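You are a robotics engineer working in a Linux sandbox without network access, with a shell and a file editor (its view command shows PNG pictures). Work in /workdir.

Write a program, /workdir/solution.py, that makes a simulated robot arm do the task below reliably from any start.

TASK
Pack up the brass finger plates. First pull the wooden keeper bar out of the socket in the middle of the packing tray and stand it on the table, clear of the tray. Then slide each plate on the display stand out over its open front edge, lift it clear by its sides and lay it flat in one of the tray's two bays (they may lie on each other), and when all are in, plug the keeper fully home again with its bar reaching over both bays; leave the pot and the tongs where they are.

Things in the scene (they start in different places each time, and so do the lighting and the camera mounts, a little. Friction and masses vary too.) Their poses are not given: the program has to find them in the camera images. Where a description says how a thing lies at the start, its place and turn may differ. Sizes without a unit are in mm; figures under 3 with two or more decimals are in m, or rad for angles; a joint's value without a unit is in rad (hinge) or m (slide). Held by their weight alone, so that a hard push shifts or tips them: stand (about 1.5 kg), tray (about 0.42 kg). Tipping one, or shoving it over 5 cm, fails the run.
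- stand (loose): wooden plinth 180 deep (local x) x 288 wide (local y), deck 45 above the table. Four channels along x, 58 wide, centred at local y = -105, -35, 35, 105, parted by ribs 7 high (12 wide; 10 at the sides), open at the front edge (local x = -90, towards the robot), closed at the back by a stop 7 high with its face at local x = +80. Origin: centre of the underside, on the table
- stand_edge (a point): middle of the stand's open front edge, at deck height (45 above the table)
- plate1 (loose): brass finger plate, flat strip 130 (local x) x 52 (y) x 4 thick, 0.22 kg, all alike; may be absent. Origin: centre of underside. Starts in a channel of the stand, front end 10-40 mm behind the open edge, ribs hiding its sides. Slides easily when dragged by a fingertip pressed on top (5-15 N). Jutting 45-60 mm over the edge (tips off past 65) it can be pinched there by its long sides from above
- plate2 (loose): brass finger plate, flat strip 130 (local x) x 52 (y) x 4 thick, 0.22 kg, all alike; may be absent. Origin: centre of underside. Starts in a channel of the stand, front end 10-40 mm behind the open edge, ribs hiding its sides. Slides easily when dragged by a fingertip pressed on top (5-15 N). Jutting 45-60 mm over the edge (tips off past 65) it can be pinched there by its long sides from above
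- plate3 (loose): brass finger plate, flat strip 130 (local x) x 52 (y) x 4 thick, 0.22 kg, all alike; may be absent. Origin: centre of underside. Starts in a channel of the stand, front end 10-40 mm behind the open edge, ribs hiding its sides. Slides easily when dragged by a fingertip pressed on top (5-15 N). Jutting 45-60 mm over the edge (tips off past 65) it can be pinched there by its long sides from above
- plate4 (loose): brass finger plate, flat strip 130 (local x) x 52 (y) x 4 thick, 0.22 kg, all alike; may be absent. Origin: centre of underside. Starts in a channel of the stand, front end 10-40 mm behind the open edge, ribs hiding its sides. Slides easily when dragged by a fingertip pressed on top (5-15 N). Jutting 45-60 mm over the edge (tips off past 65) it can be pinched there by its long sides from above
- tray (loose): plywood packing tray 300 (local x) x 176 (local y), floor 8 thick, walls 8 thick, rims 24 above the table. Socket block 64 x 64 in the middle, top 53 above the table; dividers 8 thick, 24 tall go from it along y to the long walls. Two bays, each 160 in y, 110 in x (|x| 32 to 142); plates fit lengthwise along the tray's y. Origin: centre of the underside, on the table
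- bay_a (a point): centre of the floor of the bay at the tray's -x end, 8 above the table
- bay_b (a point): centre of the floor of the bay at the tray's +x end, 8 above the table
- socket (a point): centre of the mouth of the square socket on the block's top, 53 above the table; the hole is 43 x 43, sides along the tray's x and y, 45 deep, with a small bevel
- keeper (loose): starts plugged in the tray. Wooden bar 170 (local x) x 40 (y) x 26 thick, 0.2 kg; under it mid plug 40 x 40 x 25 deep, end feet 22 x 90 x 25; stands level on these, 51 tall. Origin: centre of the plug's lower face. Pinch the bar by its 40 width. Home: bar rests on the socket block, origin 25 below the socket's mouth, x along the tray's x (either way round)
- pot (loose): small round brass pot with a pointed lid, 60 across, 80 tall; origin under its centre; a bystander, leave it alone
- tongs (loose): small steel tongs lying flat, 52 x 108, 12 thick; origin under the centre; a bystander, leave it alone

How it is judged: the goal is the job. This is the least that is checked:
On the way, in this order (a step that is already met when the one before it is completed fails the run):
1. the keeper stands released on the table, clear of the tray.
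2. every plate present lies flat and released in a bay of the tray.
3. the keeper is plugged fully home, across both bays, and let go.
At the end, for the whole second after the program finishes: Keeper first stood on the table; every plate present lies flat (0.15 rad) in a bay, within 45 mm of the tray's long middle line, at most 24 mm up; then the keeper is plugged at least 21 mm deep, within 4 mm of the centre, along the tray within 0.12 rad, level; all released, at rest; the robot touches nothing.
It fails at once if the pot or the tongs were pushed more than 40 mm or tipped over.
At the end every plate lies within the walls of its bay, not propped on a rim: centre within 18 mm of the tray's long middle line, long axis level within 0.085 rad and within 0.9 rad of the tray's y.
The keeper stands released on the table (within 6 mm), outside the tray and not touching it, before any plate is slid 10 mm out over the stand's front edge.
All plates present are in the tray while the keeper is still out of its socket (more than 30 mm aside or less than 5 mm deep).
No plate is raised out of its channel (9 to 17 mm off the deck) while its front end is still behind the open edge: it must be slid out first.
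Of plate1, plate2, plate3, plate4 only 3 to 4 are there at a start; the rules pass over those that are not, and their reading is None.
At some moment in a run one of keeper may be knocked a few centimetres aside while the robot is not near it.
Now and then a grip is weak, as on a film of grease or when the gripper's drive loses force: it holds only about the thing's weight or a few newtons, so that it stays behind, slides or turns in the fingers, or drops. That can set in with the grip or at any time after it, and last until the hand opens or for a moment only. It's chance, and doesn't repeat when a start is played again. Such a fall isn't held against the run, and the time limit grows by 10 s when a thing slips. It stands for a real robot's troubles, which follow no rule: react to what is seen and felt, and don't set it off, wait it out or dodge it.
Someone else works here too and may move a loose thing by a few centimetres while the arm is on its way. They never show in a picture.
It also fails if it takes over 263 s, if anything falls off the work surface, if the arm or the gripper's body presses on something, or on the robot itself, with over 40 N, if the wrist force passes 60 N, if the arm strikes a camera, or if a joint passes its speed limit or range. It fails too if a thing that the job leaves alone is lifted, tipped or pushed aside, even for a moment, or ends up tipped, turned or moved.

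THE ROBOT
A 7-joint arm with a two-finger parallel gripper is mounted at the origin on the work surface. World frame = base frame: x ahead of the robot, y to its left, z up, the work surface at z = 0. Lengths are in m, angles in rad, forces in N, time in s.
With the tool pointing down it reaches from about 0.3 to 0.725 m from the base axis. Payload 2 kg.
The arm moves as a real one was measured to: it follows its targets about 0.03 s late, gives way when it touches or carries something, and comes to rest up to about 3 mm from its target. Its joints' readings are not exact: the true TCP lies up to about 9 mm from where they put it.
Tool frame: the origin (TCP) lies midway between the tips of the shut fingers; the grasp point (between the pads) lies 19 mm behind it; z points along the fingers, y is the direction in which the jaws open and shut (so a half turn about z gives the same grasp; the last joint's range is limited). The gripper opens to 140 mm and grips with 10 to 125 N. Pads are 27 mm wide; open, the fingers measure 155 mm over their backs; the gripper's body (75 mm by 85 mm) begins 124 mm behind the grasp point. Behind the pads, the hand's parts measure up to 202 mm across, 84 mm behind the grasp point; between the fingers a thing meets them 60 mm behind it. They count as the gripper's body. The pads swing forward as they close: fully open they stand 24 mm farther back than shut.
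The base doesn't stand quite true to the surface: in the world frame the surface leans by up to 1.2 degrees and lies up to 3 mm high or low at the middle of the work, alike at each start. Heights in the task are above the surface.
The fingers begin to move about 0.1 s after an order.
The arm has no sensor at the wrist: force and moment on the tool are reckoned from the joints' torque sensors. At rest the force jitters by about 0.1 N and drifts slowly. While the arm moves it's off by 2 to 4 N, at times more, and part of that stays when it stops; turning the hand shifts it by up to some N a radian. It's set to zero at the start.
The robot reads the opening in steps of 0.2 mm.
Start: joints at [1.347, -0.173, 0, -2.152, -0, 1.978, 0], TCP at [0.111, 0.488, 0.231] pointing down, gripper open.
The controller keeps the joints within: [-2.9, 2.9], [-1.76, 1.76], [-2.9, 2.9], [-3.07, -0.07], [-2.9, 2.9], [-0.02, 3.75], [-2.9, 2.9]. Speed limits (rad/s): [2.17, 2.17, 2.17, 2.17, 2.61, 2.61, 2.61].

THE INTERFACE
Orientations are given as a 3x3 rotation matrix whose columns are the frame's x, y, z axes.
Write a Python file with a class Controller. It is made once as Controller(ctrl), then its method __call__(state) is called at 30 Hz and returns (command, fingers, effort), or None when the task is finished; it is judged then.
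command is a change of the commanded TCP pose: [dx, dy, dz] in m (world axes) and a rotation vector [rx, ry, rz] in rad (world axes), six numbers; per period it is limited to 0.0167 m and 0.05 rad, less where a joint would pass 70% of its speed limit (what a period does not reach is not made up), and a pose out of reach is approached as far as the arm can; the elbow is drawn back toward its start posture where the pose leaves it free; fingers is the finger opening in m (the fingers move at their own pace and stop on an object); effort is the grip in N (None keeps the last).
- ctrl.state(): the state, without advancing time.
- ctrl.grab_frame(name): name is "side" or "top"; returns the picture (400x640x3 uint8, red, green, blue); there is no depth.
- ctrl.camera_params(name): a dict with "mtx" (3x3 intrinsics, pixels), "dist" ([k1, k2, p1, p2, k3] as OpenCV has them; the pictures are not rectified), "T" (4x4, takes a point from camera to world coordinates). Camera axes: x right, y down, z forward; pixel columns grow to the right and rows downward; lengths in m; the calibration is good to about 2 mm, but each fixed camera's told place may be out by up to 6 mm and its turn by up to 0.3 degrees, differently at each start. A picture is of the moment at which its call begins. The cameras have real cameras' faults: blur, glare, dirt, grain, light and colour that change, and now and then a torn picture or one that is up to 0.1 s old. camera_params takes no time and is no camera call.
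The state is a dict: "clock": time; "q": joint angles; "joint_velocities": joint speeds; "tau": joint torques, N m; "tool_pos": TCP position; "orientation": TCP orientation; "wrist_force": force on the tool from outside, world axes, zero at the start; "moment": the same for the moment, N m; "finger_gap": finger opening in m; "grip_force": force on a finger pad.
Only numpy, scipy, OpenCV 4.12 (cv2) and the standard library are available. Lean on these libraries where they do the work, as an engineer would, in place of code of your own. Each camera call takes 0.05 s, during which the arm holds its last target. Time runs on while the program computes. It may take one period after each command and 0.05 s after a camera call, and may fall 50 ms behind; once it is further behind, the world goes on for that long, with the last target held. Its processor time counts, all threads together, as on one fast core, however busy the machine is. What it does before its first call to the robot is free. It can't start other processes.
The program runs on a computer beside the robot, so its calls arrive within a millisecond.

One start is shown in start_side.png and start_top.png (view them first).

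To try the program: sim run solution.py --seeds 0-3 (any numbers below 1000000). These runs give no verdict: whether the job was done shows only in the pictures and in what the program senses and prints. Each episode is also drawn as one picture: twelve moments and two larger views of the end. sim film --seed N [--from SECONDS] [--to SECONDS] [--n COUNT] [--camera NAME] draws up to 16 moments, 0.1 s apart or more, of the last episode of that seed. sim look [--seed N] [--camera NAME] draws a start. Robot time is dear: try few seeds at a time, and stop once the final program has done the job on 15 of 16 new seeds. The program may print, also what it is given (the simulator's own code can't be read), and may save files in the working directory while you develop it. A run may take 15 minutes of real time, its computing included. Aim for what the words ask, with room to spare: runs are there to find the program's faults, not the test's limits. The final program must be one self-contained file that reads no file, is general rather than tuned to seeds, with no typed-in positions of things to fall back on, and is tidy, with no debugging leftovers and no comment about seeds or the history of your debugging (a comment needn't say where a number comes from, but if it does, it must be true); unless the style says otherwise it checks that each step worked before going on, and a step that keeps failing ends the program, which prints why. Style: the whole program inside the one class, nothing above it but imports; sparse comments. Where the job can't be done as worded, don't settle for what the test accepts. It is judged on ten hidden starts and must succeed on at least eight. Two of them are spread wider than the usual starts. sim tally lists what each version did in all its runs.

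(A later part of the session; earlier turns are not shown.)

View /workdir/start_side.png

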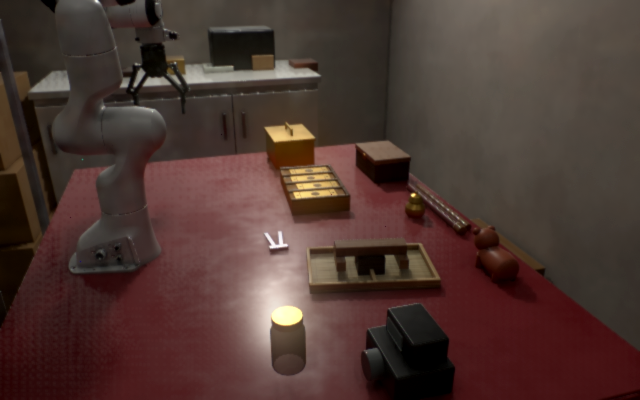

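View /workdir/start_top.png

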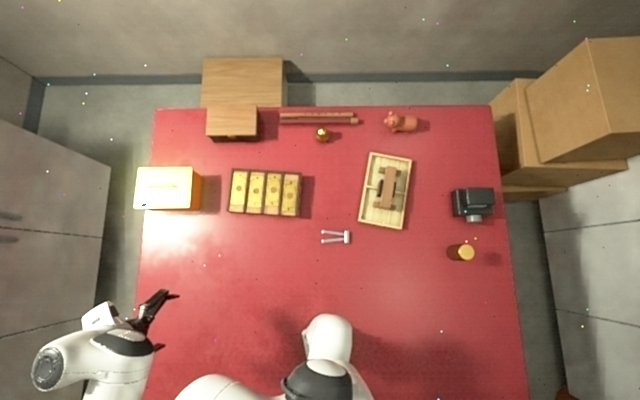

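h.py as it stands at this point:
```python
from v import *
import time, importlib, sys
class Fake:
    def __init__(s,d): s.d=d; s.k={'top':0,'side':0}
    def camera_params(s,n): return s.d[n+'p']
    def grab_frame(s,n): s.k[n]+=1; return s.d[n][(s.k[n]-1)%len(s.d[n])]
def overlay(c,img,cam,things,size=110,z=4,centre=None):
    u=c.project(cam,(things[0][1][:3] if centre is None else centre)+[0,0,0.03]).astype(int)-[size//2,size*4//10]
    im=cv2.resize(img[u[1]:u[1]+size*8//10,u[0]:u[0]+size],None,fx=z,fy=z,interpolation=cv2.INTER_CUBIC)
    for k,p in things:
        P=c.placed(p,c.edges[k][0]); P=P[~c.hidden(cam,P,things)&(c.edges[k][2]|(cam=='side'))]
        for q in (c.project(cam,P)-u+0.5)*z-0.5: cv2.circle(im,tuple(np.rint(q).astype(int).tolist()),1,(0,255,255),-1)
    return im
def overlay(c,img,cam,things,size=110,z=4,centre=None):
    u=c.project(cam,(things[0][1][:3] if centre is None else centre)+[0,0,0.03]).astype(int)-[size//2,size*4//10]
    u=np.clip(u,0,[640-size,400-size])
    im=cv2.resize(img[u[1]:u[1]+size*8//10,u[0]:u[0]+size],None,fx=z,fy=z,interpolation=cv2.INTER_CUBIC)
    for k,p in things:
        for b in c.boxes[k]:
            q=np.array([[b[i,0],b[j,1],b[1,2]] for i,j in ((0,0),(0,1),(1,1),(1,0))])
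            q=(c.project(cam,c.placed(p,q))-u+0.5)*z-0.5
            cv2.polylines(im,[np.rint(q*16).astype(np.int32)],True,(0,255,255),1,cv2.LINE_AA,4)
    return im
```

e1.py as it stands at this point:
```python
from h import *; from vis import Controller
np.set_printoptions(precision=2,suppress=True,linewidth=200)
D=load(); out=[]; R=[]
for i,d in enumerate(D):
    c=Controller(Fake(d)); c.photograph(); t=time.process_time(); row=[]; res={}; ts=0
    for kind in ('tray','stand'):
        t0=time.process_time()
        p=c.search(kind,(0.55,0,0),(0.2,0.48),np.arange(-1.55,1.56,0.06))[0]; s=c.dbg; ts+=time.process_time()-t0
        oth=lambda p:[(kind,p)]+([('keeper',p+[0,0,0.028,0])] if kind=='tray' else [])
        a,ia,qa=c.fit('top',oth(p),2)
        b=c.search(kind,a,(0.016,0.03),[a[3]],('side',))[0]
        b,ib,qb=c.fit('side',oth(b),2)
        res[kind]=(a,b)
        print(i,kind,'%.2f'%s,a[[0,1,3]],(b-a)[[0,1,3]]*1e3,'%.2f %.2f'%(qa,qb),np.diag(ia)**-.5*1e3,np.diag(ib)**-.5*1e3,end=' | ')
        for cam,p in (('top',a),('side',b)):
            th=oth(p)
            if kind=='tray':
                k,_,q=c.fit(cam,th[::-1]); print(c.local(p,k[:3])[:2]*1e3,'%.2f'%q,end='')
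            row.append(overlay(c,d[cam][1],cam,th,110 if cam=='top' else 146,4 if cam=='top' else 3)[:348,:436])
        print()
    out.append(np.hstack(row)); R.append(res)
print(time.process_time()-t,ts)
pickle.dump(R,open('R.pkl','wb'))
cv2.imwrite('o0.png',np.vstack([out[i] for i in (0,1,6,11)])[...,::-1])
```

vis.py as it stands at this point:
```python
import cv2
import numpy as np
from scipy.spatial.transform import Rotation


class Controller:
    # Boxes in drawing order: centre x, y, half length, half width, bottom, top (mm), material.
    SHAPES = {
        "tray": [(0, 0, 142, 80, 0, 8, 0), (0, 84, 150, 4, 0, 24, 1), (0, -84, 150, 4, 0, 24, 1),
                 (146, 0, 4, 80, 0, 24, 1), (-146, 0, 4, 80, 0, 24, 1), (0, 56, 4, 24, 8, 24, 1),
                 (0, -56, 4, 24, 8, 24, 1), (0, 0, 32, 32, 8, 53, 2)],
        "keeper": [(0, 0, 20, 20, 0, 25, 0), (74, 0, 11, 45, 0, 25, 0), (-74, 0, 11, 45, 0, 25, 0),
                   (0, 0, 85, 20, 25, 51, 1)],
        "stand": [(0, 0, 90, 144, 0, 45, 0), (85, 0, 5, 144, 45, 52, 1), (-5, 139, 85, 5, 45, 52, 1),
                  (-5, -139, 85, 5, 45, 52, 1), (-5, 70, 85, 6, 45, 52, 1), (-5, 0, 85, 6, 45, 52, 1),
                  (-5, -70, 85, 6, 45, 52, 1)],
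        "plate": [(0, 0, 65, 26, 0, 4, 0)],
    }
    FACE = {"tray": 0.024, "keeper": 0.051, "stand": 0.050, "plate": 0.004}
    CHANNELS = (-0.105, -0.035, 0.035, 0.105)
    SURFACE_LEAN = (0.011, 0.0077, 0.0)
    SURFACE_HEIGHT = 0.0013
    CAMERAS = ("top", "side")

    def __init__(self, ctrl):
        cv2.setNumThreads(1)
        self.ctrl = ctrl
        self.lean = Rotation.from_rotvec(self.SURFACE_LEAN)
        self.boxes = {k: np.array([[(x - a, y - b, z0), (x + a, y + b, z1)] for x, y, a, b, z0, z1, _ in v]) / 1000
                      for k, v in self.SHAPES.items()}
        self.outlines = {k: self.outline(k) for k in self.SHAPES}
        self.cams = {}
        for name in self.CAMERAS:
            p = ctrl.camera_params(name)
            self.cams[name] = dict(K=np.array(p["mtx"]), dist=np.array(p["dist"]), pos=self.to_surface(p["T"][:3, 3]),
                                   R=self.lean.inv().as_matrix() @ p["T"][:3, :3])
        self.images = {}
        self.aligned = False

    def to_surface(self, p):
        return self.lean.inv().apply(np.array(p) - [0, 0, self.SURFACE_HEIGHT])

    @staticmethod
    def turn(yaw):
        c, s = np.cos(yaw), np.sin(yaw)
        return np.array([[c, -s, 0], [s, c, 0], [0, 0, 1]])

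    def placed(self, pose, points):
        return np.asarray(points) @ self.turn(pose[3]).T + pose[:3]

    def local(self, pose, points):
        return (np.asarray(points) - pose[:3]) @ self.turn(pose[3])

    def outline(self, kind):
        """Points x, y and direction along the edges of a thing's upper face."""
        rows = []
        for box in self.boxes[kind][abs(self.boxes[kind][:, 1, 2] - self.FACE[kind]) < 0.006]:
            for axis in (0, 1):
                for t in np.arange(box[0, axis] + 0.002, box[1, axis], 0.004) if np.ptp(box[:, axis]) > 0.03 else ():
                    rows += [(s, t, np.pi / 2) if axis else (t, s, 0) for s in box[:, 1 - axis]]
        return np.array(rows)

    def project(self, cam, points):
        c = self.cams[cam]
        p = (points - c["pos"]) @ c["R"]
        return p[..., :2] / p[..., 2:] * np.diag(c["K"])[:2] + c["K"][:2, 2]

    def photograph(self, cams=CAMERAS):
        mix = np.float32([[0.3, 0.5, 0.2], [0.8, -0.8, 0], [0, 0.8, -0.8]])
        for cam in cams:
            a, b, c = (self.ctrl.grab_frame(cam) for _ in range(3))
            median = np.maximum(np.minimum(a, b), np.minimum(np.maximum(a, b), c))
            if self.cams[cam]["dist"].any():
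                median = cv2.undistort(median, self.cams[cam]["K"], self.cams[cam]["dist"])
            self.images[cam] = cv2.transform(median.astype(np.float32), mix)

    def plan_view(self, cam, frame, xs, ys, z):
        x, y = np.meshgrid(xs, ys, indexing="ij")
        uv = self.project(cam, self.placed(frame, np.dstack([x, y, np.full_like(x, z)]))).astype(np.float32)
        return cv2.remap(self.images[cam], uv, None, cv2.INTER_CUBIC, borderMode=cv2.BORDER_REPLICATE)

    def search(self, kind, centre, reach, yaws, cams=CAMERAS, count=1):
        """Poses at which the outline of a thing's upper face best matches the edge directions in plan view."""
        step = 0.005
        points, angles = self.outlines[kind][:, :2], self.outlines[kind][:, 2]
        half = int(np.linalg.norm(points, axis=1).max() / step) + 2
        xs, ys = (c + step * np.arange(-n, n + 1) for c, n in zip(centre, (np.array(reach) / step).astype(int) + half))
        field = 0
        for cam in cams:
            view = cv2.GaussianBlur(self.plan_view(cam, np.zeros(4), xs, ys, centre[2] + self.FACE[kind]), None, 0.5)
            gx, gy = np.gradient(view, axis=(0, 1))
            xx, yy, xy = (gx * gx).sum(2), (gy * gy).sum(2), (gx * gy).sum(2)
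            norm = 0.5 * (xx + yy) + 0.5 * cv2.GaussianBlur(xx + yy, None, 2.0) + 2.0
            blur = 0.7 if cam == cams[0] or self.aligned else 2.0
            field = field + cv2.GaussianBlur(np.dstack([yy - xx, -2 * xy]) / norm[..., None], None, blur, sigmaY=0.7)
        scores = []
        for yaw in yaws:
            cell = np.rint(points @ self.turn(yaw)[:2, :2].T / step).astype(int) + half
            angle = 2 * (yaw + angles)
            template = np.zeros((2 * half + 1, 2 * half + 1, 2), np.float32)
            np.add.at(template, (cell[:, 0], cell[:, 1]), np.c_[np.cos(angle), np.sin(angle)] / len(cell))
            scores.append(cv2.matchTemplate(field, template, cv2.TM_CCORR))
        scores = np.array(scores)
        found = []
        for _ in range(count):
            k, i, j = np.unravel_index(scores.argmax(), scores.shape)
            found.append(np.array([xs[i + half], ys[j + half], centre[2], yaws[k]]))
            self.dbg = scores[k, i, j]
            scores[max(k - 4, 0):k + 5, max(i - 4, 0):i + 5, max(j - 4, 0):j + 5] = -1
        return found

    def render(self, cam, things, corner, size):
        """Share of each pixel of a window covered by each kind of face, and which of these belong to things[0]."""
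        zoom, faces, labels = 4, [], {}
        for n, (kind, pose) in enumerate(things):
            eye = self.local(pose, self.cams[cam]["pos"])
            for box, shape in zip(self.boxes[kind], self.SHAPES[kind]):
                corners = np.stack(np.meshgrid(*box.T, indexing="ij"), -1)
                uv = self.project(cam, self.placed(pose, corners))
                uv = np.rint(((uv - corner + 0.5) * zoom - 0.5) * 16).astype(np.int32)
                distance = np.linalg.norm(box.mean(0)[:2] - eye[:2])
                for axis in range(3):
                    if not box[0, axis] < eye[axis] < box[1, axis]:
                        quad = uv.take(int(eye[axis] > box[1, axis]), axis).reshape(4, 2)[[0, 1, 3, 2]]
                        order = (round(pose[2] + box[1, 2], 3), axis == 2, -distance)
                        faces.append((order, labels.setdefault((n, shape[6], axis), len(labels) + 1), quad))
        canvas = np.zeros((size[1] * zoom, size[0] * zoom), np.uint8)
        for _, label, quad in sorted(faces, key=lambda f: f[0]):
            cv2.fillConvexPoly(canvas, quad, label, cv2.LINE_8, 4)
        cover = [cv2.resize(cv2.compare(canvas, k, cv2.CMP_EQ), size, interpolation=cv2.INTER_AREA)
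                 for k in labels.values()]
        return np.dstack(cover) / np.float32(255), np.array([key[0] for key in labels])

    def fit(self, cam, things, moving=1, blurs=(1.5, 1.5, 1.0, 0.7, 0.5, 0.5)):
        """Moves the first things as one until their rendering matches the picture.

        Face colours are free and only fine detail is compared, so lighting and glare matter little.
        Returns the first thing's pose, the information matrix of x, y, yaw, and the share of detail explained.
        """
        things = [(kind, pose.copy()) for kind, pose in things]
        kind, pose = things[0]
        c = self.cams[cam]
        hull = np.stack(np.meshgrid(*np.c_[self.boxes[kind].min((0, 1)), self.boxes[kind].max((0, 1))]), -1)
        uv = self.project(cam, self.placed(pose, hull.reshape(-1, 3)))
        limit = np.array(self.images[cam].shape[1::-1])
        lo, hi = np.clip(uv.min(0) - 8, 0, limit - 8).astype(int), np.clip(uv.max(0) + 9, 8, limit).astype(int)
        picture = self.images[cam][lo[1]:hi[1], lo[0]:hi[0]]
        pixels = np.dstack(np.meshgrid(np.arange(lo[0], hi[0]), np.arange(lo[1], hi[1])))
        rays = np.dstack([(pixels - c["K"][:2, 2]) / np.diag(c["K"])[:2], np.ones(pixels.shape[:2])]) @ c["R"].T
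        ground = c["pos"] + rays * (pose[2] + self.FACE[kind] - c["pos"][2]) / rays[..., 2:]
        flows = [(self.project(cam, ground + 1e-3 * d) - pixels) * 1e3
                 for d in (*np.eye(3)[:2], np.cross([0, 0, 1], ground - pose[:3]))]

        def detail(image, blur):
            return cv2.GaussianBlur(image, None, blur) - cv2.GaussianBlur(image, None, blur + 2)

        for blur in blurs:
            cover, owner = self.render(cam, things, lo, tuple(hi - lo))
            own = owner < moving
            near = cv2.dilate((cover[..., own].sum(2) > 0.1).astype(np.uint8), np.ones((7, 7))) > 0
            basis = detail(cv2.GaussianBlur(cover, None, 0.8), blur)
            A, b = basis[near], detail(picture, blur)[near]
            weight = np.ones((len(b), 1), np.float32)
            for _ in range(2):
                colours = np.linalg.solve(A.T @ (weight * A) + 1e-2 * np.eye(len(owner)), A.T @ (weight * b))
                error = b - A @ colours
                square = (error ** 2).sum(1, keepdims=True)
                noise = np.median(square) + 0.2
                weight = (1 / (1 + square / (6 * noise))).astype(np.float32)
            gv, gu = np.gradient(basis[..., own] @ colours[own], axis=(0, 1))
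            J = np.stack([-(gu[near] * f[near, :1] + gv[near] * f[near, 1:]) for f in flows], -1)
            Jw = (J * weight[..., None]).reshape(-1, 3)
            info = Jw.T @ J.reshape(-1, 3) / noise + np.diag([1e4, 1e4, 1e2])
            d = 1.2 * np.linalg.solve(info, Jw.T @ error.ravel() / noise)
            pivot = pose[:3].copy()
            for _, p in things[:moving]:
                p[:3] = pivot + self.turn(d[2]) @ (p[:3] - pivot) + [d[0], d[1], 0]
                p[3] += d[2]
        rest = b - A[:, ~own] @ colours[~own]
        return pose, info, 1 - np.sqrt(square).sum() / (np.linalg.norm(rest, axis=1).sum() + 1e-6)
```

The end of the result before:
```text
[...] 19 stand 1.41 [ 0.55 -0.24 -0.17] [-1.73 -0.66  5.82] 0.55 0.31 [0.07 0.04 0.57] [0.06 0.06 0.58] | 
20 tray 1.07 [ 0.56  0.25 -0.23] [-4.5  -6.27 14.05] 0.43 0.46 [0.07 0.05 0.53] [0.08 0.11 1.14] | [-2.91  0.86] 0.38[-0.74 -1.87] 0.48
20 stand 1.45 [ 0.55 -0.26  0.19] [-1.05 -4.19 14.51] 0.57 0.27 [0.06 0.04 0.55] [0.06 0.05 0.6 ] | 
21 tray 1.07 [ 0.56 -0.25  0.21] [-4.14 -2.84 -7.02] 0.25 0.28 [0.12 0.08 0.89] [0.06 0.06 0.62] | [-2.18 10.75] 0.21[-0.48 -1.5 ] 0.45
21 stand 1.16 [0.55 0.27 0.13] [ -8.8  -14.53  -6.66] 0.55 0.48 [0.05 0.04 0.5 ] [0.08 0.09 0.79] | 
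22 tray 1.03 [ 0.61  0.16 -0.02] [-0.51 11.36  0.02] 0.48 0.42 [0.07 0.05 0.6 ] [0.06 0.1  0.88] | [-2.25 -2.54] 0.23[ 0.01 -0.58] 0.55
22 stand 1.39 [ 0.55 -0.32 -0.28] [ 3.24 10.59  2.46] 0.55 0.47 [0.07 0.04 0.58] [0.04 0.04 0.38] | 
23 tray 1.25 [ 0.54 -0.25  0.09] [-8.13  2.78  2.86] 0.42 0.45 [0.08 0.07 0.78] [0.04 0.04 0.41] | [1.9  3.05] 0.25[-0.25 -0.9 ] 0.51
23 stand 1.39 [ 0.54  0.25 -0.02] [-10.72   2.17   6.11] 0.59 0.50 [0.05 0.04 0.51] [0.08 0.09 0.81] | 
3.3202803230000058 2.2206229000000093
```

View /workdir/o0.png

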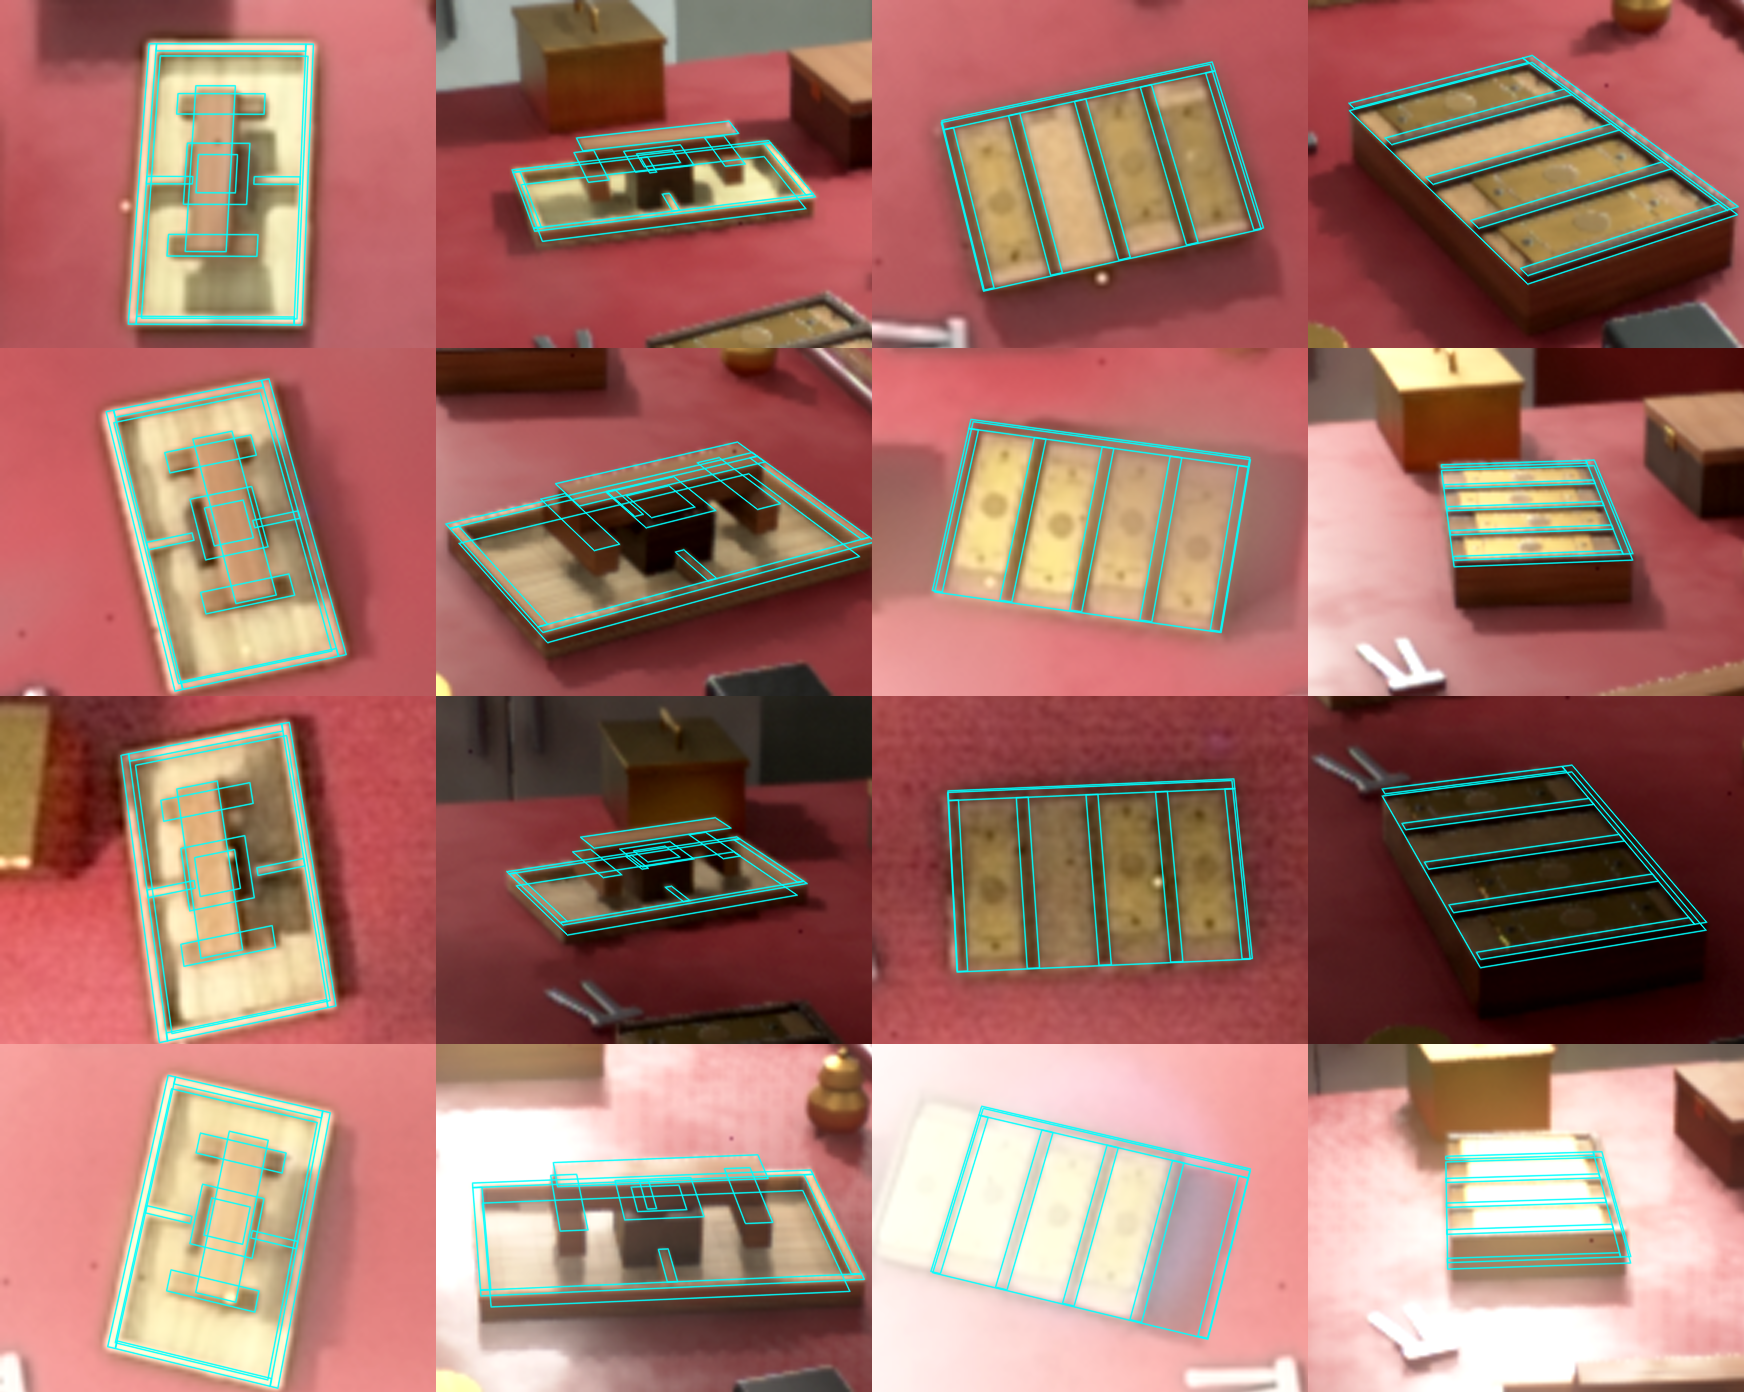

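```bash
cd /workdir; python3 - <<'E'
s=open('vis.py').read()
s=s.replace("def fit(self, cam, things, moving=1, blurs=(1.5, 1.5, 1.0, 0.7, 0.5, 0.5)):","def fit(self, cam, things, moving=1, scan=3, rounds=5):")
s=s.replace("uv.min(0) - 8, 0","uv.min(0) - 8 - scan, 0").replace("uv.max(0) + 9, 8","uv.max(0) + 9 + scan, 8")
a=s.index("        def detail(image, blur)")
s=s[:a]+'''        def detail(image):
            return cv2.GaussianBlur(image, None, 0.6) - cv2.GaussianBlur(image, None, 3.0)

        picture = detail(picture)
        for n in range(rounds):
            cover, owner = self.render(cam, things, lo, tuple(hi - lo))
            own = owner < moving
            near = cv2.dilate((cover[..., own].sum(2) > 0.1).astype(np.uint8), np.ones((7, 7))) > 0
            basis = detail(cv2.GaussianBlur(cover, None, 0.8))
            A, b = basis[near], picture[near]
            ridge = 1e-2 * np.eye(len(owner), dtype=np.float32)
            if n == 0 and scan:
                solver = np.linalg.solve(np.linalg.cholesky(A[:, own].T @ A[:, own] + ridge[own][:, own]), A[:, own].T)
                padded = np.pad(picture, [(scan, scan), (scan, scan), (0, 0)])
                shifts = np.lib.stride_tricks.sliding_window_view(padded, (2 * scan + 1,) * 2, (0, 1))[near]
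                energy = ((solver @ shifts.reshape(len(A), -1)) ** 2).sum(0).reshape(shifts.shape[1:]).sum(0)
                shift = np.array(np.unravel_index(energy.argmax(), energy.shape))[::-1] - scan
                d = np.r_[np.linalg.solve(np.array([f[near].mean(0) for f in flows[:2]]).T, shift), 0]
            else:
                weight = np.ones((len(b), 1), np.float32)
                for _ in range(2):
                    colours = np.linalg.solve(A.T @ (weight * A) + ridge, A.T @ (weight * b))
                    error = b - A @ colours
                    square = (error ** 2).sum(1, keepdims=True)
                    noise = np.median(square) + 0.2
                    weight = (1 / (1 + square / (6 * noise))).astype(np.float32)
                gv, gu = np.gradient(basis[..., own] @ colours[own], axis=(0, 1))
                J = np.stack([-(gu[near] * f[near, :1] + gv[near] * f[near, 1:]) for f in flows], -1)
                Jw = (J * weight[..., None]).reshape(-1, 3)
                info = Jw.T @ J.reshape(-1, 3) / noise + np.diag([1e4, 1e4, 1e2])
                d = 1.2 * np.linalg.solve(info, Jw.T @ error.ravel() / noise)
            pivot = pose[:3].copy()
            for _, p in things[:moving]:
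                p[:3] = pivot + self.turn(d[2]) @ (p[:3] - pivot) + [d[0], d[1], 0]
                p[3] += d[2]
        rest = b - A[:, ~own] @ colours[~own]
        return pose, info, 1 - np.sqrt(square).sum() / (np.linalg.norm(rest, axis=1).sum() + 1e-6)
'''
open('vis.py','w').write(s)
E
cat > e1.py <<'E'
from h import *; from vis import Controller
np.set_printoptions(precision=2,suppress=True,linewidth=200)
D=load(); out=[]; R=[]; st=[]
for i,d in enumerate(D):
    c=Controller(Fake(d)); c.photograph(); t=time.process_time(); row=[]; res={}; ts=0
    for kind in ('tray','stand'):
        oth=lambda p:[(kind,p)]+([('keeper',p+[0,0,0.028,0])] if kind=='tray' else [])
        C=c.search(kind,(0.55,0,0),(0.2,0.48),np.arange(-1.55,1.56,0.06),count=3)
        Q=[[c.fit(cam,oth(p),2,sc,4) for cam,sc in (('top',3),('side',5))] for p in C]
        q=[a[2]+b[2] for a,b in Q]; best=Q[np.argmax(q)]
        a,ia,qa=c.fit('top',oth(best[0][0]),2,0,3)
        b,ib,qb=c.fit('side',oth(best[1][0]),2,0,3)
        res[kind]=(a,b)
        print(i,kind,np.array(q),a[[0,1,3]],(b-a)[[0,1,3]]*1e3,'%.2f %.2f'%(qa,qb),end=' | ')
        for cam,p in (('top',a),('side',b)):
            th=oth(p)
            if kind=='tray':
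                k,_,q=c.fit(cam,th[::-1],1,0); print(c.local(p,k[:3])[:2]*1e3,'%.2f'%q,end='')
            else:
                v=c.plan_view(cam,p,np.arange(-0.11,0.11,0.001),np.arange(-0.15,0.15,0.001),0.049)
                mix = np.float32([[0.3, 0.5, 0.2], [0.8, -0.8, 0], [0, 0.8, -0.8]])
                st.append(cv2.transform(v,np.linalg.inv(mix)).clip(0,255).astype(np.uint8))
        print()
    R.append(res)
print(time.process_time()-t,ts)
pickle.dump(R,open('R.pkl','wb'))
cv2.imwrite('o0.png',np.vstack([np.hstack(st[i*6:i*6+6]) for i in range(8)])[...,::-1])
E
export OMP_NUM_THREADS=1 OPENBLAS_NUM_THREADS=1; python3 e1.py
```

View /workdir/o0.png

```text
0 tray [0.98 0.24 0.41] [ 0.55  0.28 -0.04] [  4.65 -23.07  -9.75] 0.50 0.48 | [ 3.36 -2.12] 0.23[ 0.46 -2.3 ] 0.46
0 stand [1.13 0.57 0.69] [ 0.54 -0.25  0.18] [  6.22 -16.61  -4.03] 0.59 0.55 | 
1 tray [0.88 0.31 0.31] [ 0.57 -0.24  0.19] [-6.34 -3.67 -5.71] 0.45 0.43 | [ 0.76 -0.34] 0.37[-0.58 -1.8 ] 0.52
1 stand [0.89 0.53 0.24] [ 0.58  0.25 -0.17] [-6.37 -0.38 -4.66] 0.44 0.45 | 
2 tray [0.96 0.3  0.34] [ 0.57 -0.24 -0.23] [-1.74  7.49  5.94] 0.51 0.45 | [ 0.02 -1.01] 0.36[-0.28 -0.88] 0.62
2 stand [0.83 0.55 0.31] [ 0.55  0.25 -0.16] [-0.4  14.32  9.66] 0.57 0.26 | 
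3 tray [0.92 0.66 0.25] [0.57 0.26 0.1 ] [ -3.07 -12.33   0.71] 0.50 0.43 | [-2.04 -1.08] 0.24[-1.93 -1.57] 0.43
3 stand [0.87 0.41 0.49] [ 0.55 -0.26  0.13] [-0.24  1.92  3.58] 0.49 0.39 | 
4 tray [0.82 0.38 0.23] [ 0.49 -0.14 -0.17] [ 1.36 -1.35  1.17] 0.43 0.39 | [-0.93 -1.24] 0.47[ 0.26 -0.1 ] 0.62
4 stand [0.78 0.43 0.67] [ 0.54  0.31 -0.43] [-1.    8.08  4.59] 0.47 0.32 | 
5 tray [0.93 0.25 0.72] [ 0.57  0.26 -0.23] [ 1.27 16.16  5.55] 0.49 0.44 | [-3.46 -0.6 ] 0.32[-0.95 -2.14] 0.51
5 stand [0.89 0.47 0.54] [ 0.53 -0.26 -0.09] [4.94 7.64 9.4 ] 0.63 0.27 | 
6 tray [0.96 0.25 0.23] [0.48 0.36 0.23] [7.62 9.52 0.53] 0.49 0.47 | [ 2.53 -1.  ] 0.41[-0.21 -0.51] 0.47
6 stand [0.95 0.51 0.5 ] [ 0.47 -0.2   0.07] [ 3.99 11.56  1.83] 0.47 0.48 | 
7 tray [1.01 0.25 0.78] [0.56 0.26 0.16] [-4.77  9.48 -0.74] 0.53 0.49 | [-2.18  0.67] 0.34[-0.5 -1.1] 0.49
7 stand [1.07 0.52 0.21] [ 0.55 -0.24 -0.11] [-1.8   9.69 -4.5 ] 0.57 0.50 | 
8 tray [0.98 0.73 0.28] [ 0.46  0.19 -0.21] [ -2.23 -10.18  -2.12] 0.52 0.46 | [ 1.61 -2.42] 0.27[ 0.38 -0.42] 0.64
8 stand [1.04 0.5  0.55] [ 0.61 -0.19  0.47] [-5.64 -5.68  4.92] 0.58 0.46 | 
9 tray [0.95 0.31 0.23] [ 0.54 -0.26  0.09] [-11.21   0.25   2.69] 0.48 0.47 | [ 5.14 -0.74] 0.39[ 0.83 -0.56] 0.69
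9 stand [0.88 0.47 0.24] [0.56 0.24 0.02] [-9.86 10.68  5.85] 0.53 0.36 | 
10 tray [0.98 0.29 0.24] [ 0.55 -0.25 -0.09] [ 1.93 11.05 -0.29] 0.50 0.49 | [ 1.02 -2.52] 0.27[ 0.43 -0.22] 0.55
10 stand [0.6  1.04 0.26] [ 0.57  0.25 -0.07] [ 1.46 25.58  2.39] 0.64 0.41 | 
11 tray [0.94 0.27 0.21] [ 0.54 -0.24 -0.18] [ 9.2   7.35 -3.82] 0.50 0.45 | [ 0.76 -1.49] 0.35[-0.14  0.67] 0.62
11 stand [0.41 0.56 0.18] [ 0.53  0.25 -0.19] [11.07 21.14 10.87] 0.30 0.27 | 
12 tray [0.93 0.24 0.21] [ 0.45  0.37 -0.19] [-11.35   3.88   3.33] 0.50 0.44 | [ 6.18 -1.05] 0.34[ 0.41 -0.86] 0.45
12 stand [1.07 0.57 0.62] [ 0.53 -0.21  0.02] [-4.09  6.43 10.63] 0.58 0.50 | 
13 tray [0.95 0.27 0.25] [ 0.57  0.27 -0.25] [ -7.75   1.35 -11.76] 0.45 0.50 | [-1.63  1.1 ] 0.26[-0.16 -2.33] 0.55
13 stand [0.86 0.42 0.44] [ 0.54 -0.23 -0.1 ] [-5.49  4.38  0.73] 0.52 0.34 | 
14 tray [0.95 0.35 0.34] [0.57 0.25 0.11] [ -2.41 -12.03   2.37] 0.51 0.45 | [ 4.97 -1.27] 0.33[ 0.38 -1.07] 0.49
14 stand [0.98 0.5  0.56] [ 0.56 -0.25  0.15] [-2.32 -5.82 12.27] 0.63 0.36 | 
15 tray [0.89 0.26 0.28] [0.55 0.24 0.03] [-1.09 -7.26 -4.99] 0.44 0.44 | [ 2.88 -2.04] 0.38[ 0.04 -1.59] 0.50
15 stand [1.   0.5  0.57] [ 0.57 -0.24 -0.03] [-1.14 -1.38  0.39] 0.60 0.40 | 
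16 tray [0.98 0.81 0.24] [0.55 0.24 0.17] [ 4.6   7.39 12.7 ] 0.49 0.48 | [ 2.44 -1.96] 0.46[-0.45 -0.67] 0.51
16 stand [0.91 0.5  0.54] [ 0.56 -0.27 -0.06] [5.98 9.5  9.05] 0.57 0.35 | 
17 tray [0.98 0.37 0.72] [ 0.54 -0.25  0.05] [ 3.87 -5.81  1.03] 0.50 0.49 | [ 2.53 -0.2 ] 0.27[ 0.35 -0.69] 0.50
17 stand [1.08 0.54 0.63] [ 0.56  0.25 -0.05] [ 3.28 -5.    2.67] 0.59 0.49 | 
18 tray [0.97 0.39 0.31] [ 0.54 -0.26 -0.08] [ 1.28  7.75 -4.48] 0.48 0.48 | [ 3.73 -1.36] 0.26[ 0.24 -1.17] 0.66
18 stand [0.8  0.42 0.25] [ 0.56  0.24 -0.17] [ 7.39 27.51 -3.38] 0.52 0.29 | 
19 tray [0.98 0.24 0.74] [0.55 0.27 0.02] [-2.3   3.98  2.89] 0.51 0.48 | [-1.43  1.24] 0.35[-1.1 -1.2] 0.50
19 stand [0.95 0.49 0.53] [ 0.55 -0.24 -0.17] [-0.42  2.58  1.98] 0.59 0.37 | 
20 tray [0.96 0.69 0.27] [ 0.56  0.25 -0.23] [-4.54 -7.15 18.06] 0.47 0.49 | [-2.27 -0.06] 0.56[-1.6  -1.77] 0.50
20 stand [1.   0.46 0.55] [ 0.55 -0.26  0.19] [-0.56  1.94 11.25] 0.60 0.40 | 
21 tray [0.79 0.38 0.29] [ 0.57 -0.24  0.2 ] [-10.88 -12.68  -4.99] 0.47 0.32 | [ 2.9 -0.1] 0.41[-0.7  -1.46] 0.50
21 stand [1.07 0.62 1.08] [0.55 0.27 0.13] [ -8.77 -13.63  -8.46] 0.58 0.51 | 
22 tray [0.94 0.29 0.26] [ 0.61  0.16 -0.02] [-0.27 11.31  0.88] 0.50 0.44 | [-2.2 -2.5] 0.27[ 0.05 -0.54] 0.58
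22 stand [1.09 0.6  0.68] [ 0.55 -0.32 -0.28] [ 3.7 10.6  1.7] 0.58 0.51 | 
23 tray [0.94 0.36 0.36] [ 0.54 -0.25  0.09] [-8.24  1.34  2.92] 0.46 0.47 | [0.1  1.52] 0.27[-0.19 -0.81] 0.54
23 stand [1.13 0.62 0.68] [ 0.54  0.25 -0.02] [-11.02   0.42   6.43] 0.62 0.52 | 
4.812635631999996 0
```

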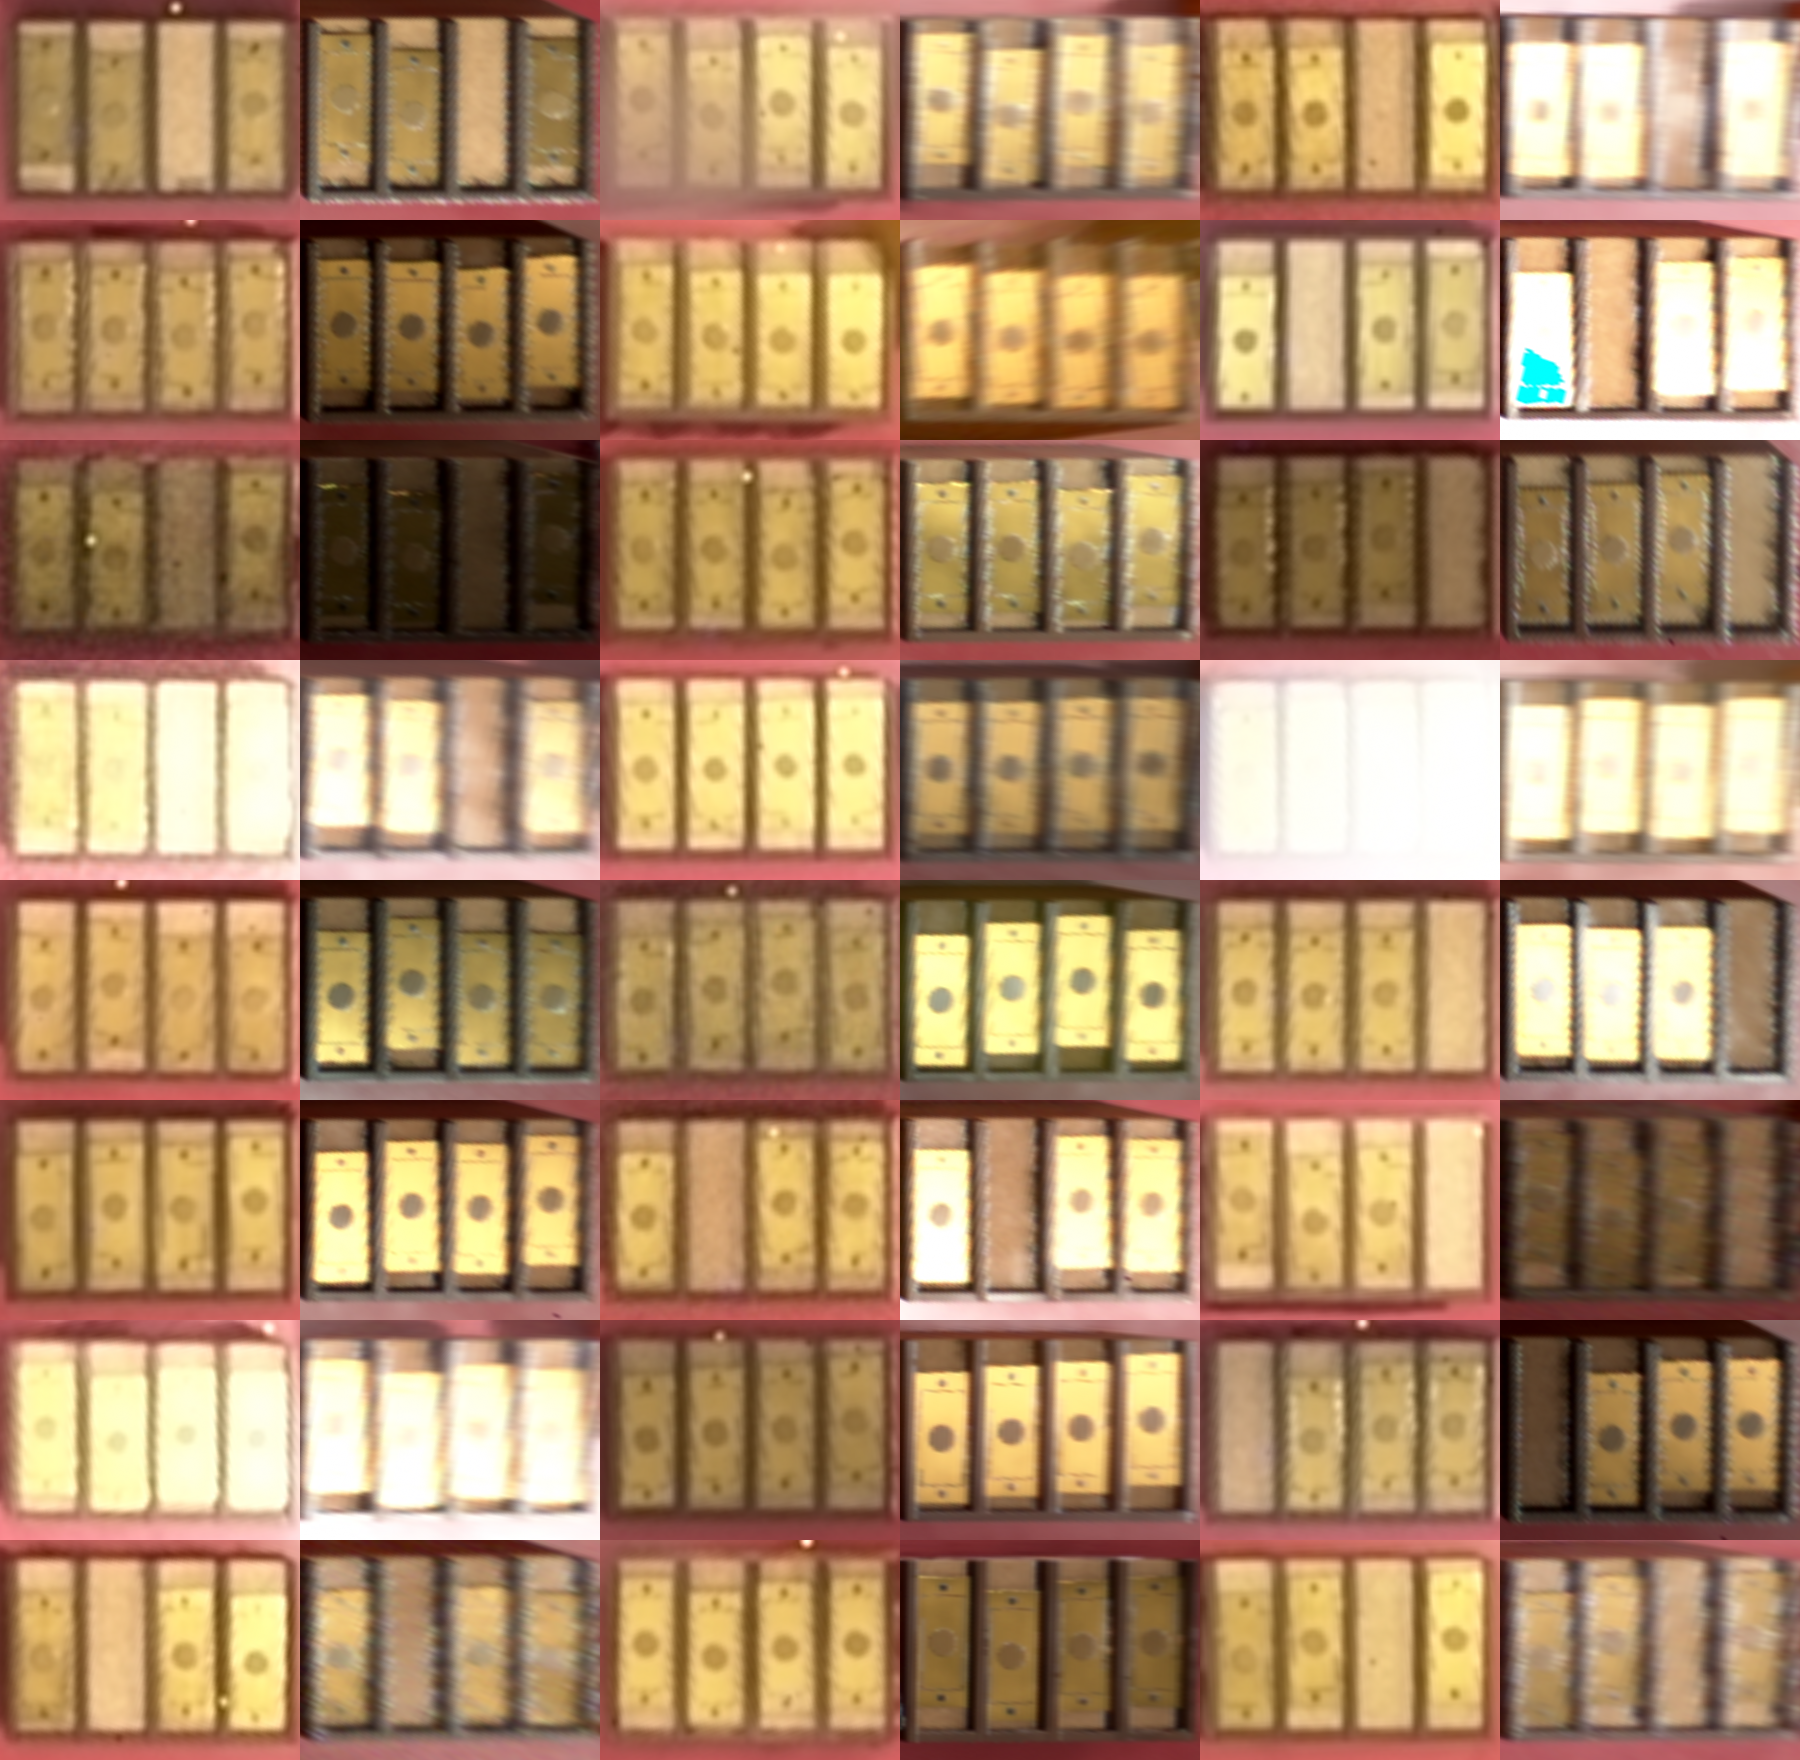

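```bash
cd /workdir; export OMP_NUM_THREADS=1 OPENBLAS_NUM_THREADS=1; cat > e2.py <<'E'
from h import *; from vis import Controller
np.set_printoptions(precision=2,suppress=True,linewidth=200)
D=load(); R=pickle.load(open('R.pkl','rb'))
for fx in (68,70,72,74,76):
    Controller.SHAPES['keeper'][1]=(fx,0,11,45,0,25,0);Controller.SHAPES['keeper'][2]=(-fx,0,11,45,0,25,0)
    o=[]
    for d,r in zip(D,R):
        c=Controller(Fake(d)); c.photograph(); row=[]
        for cam,p in zip(c.CAMERAS,r['tray']):
            k,_,q=c.fit(cam,[('keeper',p+[0,0,0.028,0]),('tray',p)],1,0); row+=[*c.local(p,k[:3])[:2]*1e3,q]
        o.append(row)
    print(fx,np.mean(o,0),np.std(o,0))
ims=[]
for i in (9,12,14,5,2,20):
    d=D[i]; c=Controller(Fake(d)); p=R[i]['tray'][0]; th=[('keeper',p+[0,0,0.028,0])]
    ims.append(np.vstack([overlay(c,np.median(d['top'],0).astype(np.uint8),'top',t,70,8,p[:3]+[0,0,0.03])[:,130:430] for t in (th,[])]))
cv2.imwrite('o0.png',np.hstack(ims)[...,::-1])
E
python3 e2.py
```

View /workdir/o0.png

```text
68 [ 0.31 -0.63  0.3  -0.24 -1.29  0.5 ] [3.39 1.23 0.09 0.69 0.75 0.05]
70 [ 0.23 -0.74  0.32 -0.21 -1.24  0.52] [3.31 1.15 0.08 0.62 0.75 0.05]
72 [ 0.84 -0.8   0.34 -0.16 -1.13  0.53] [3.11 1.14 0.08 0.6  0.73 0.06]
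74 [ 1.03 -0.86  0.34 -0.21 -1.04  0.54] [2.63 1.14 0.08 0.67 0.72 0.07]
76 [ 1.42 -0.9   0.32 -0.1  -0.99  0.52] [2.33 1.18 0.07 0.6  0.67 0.06]
```

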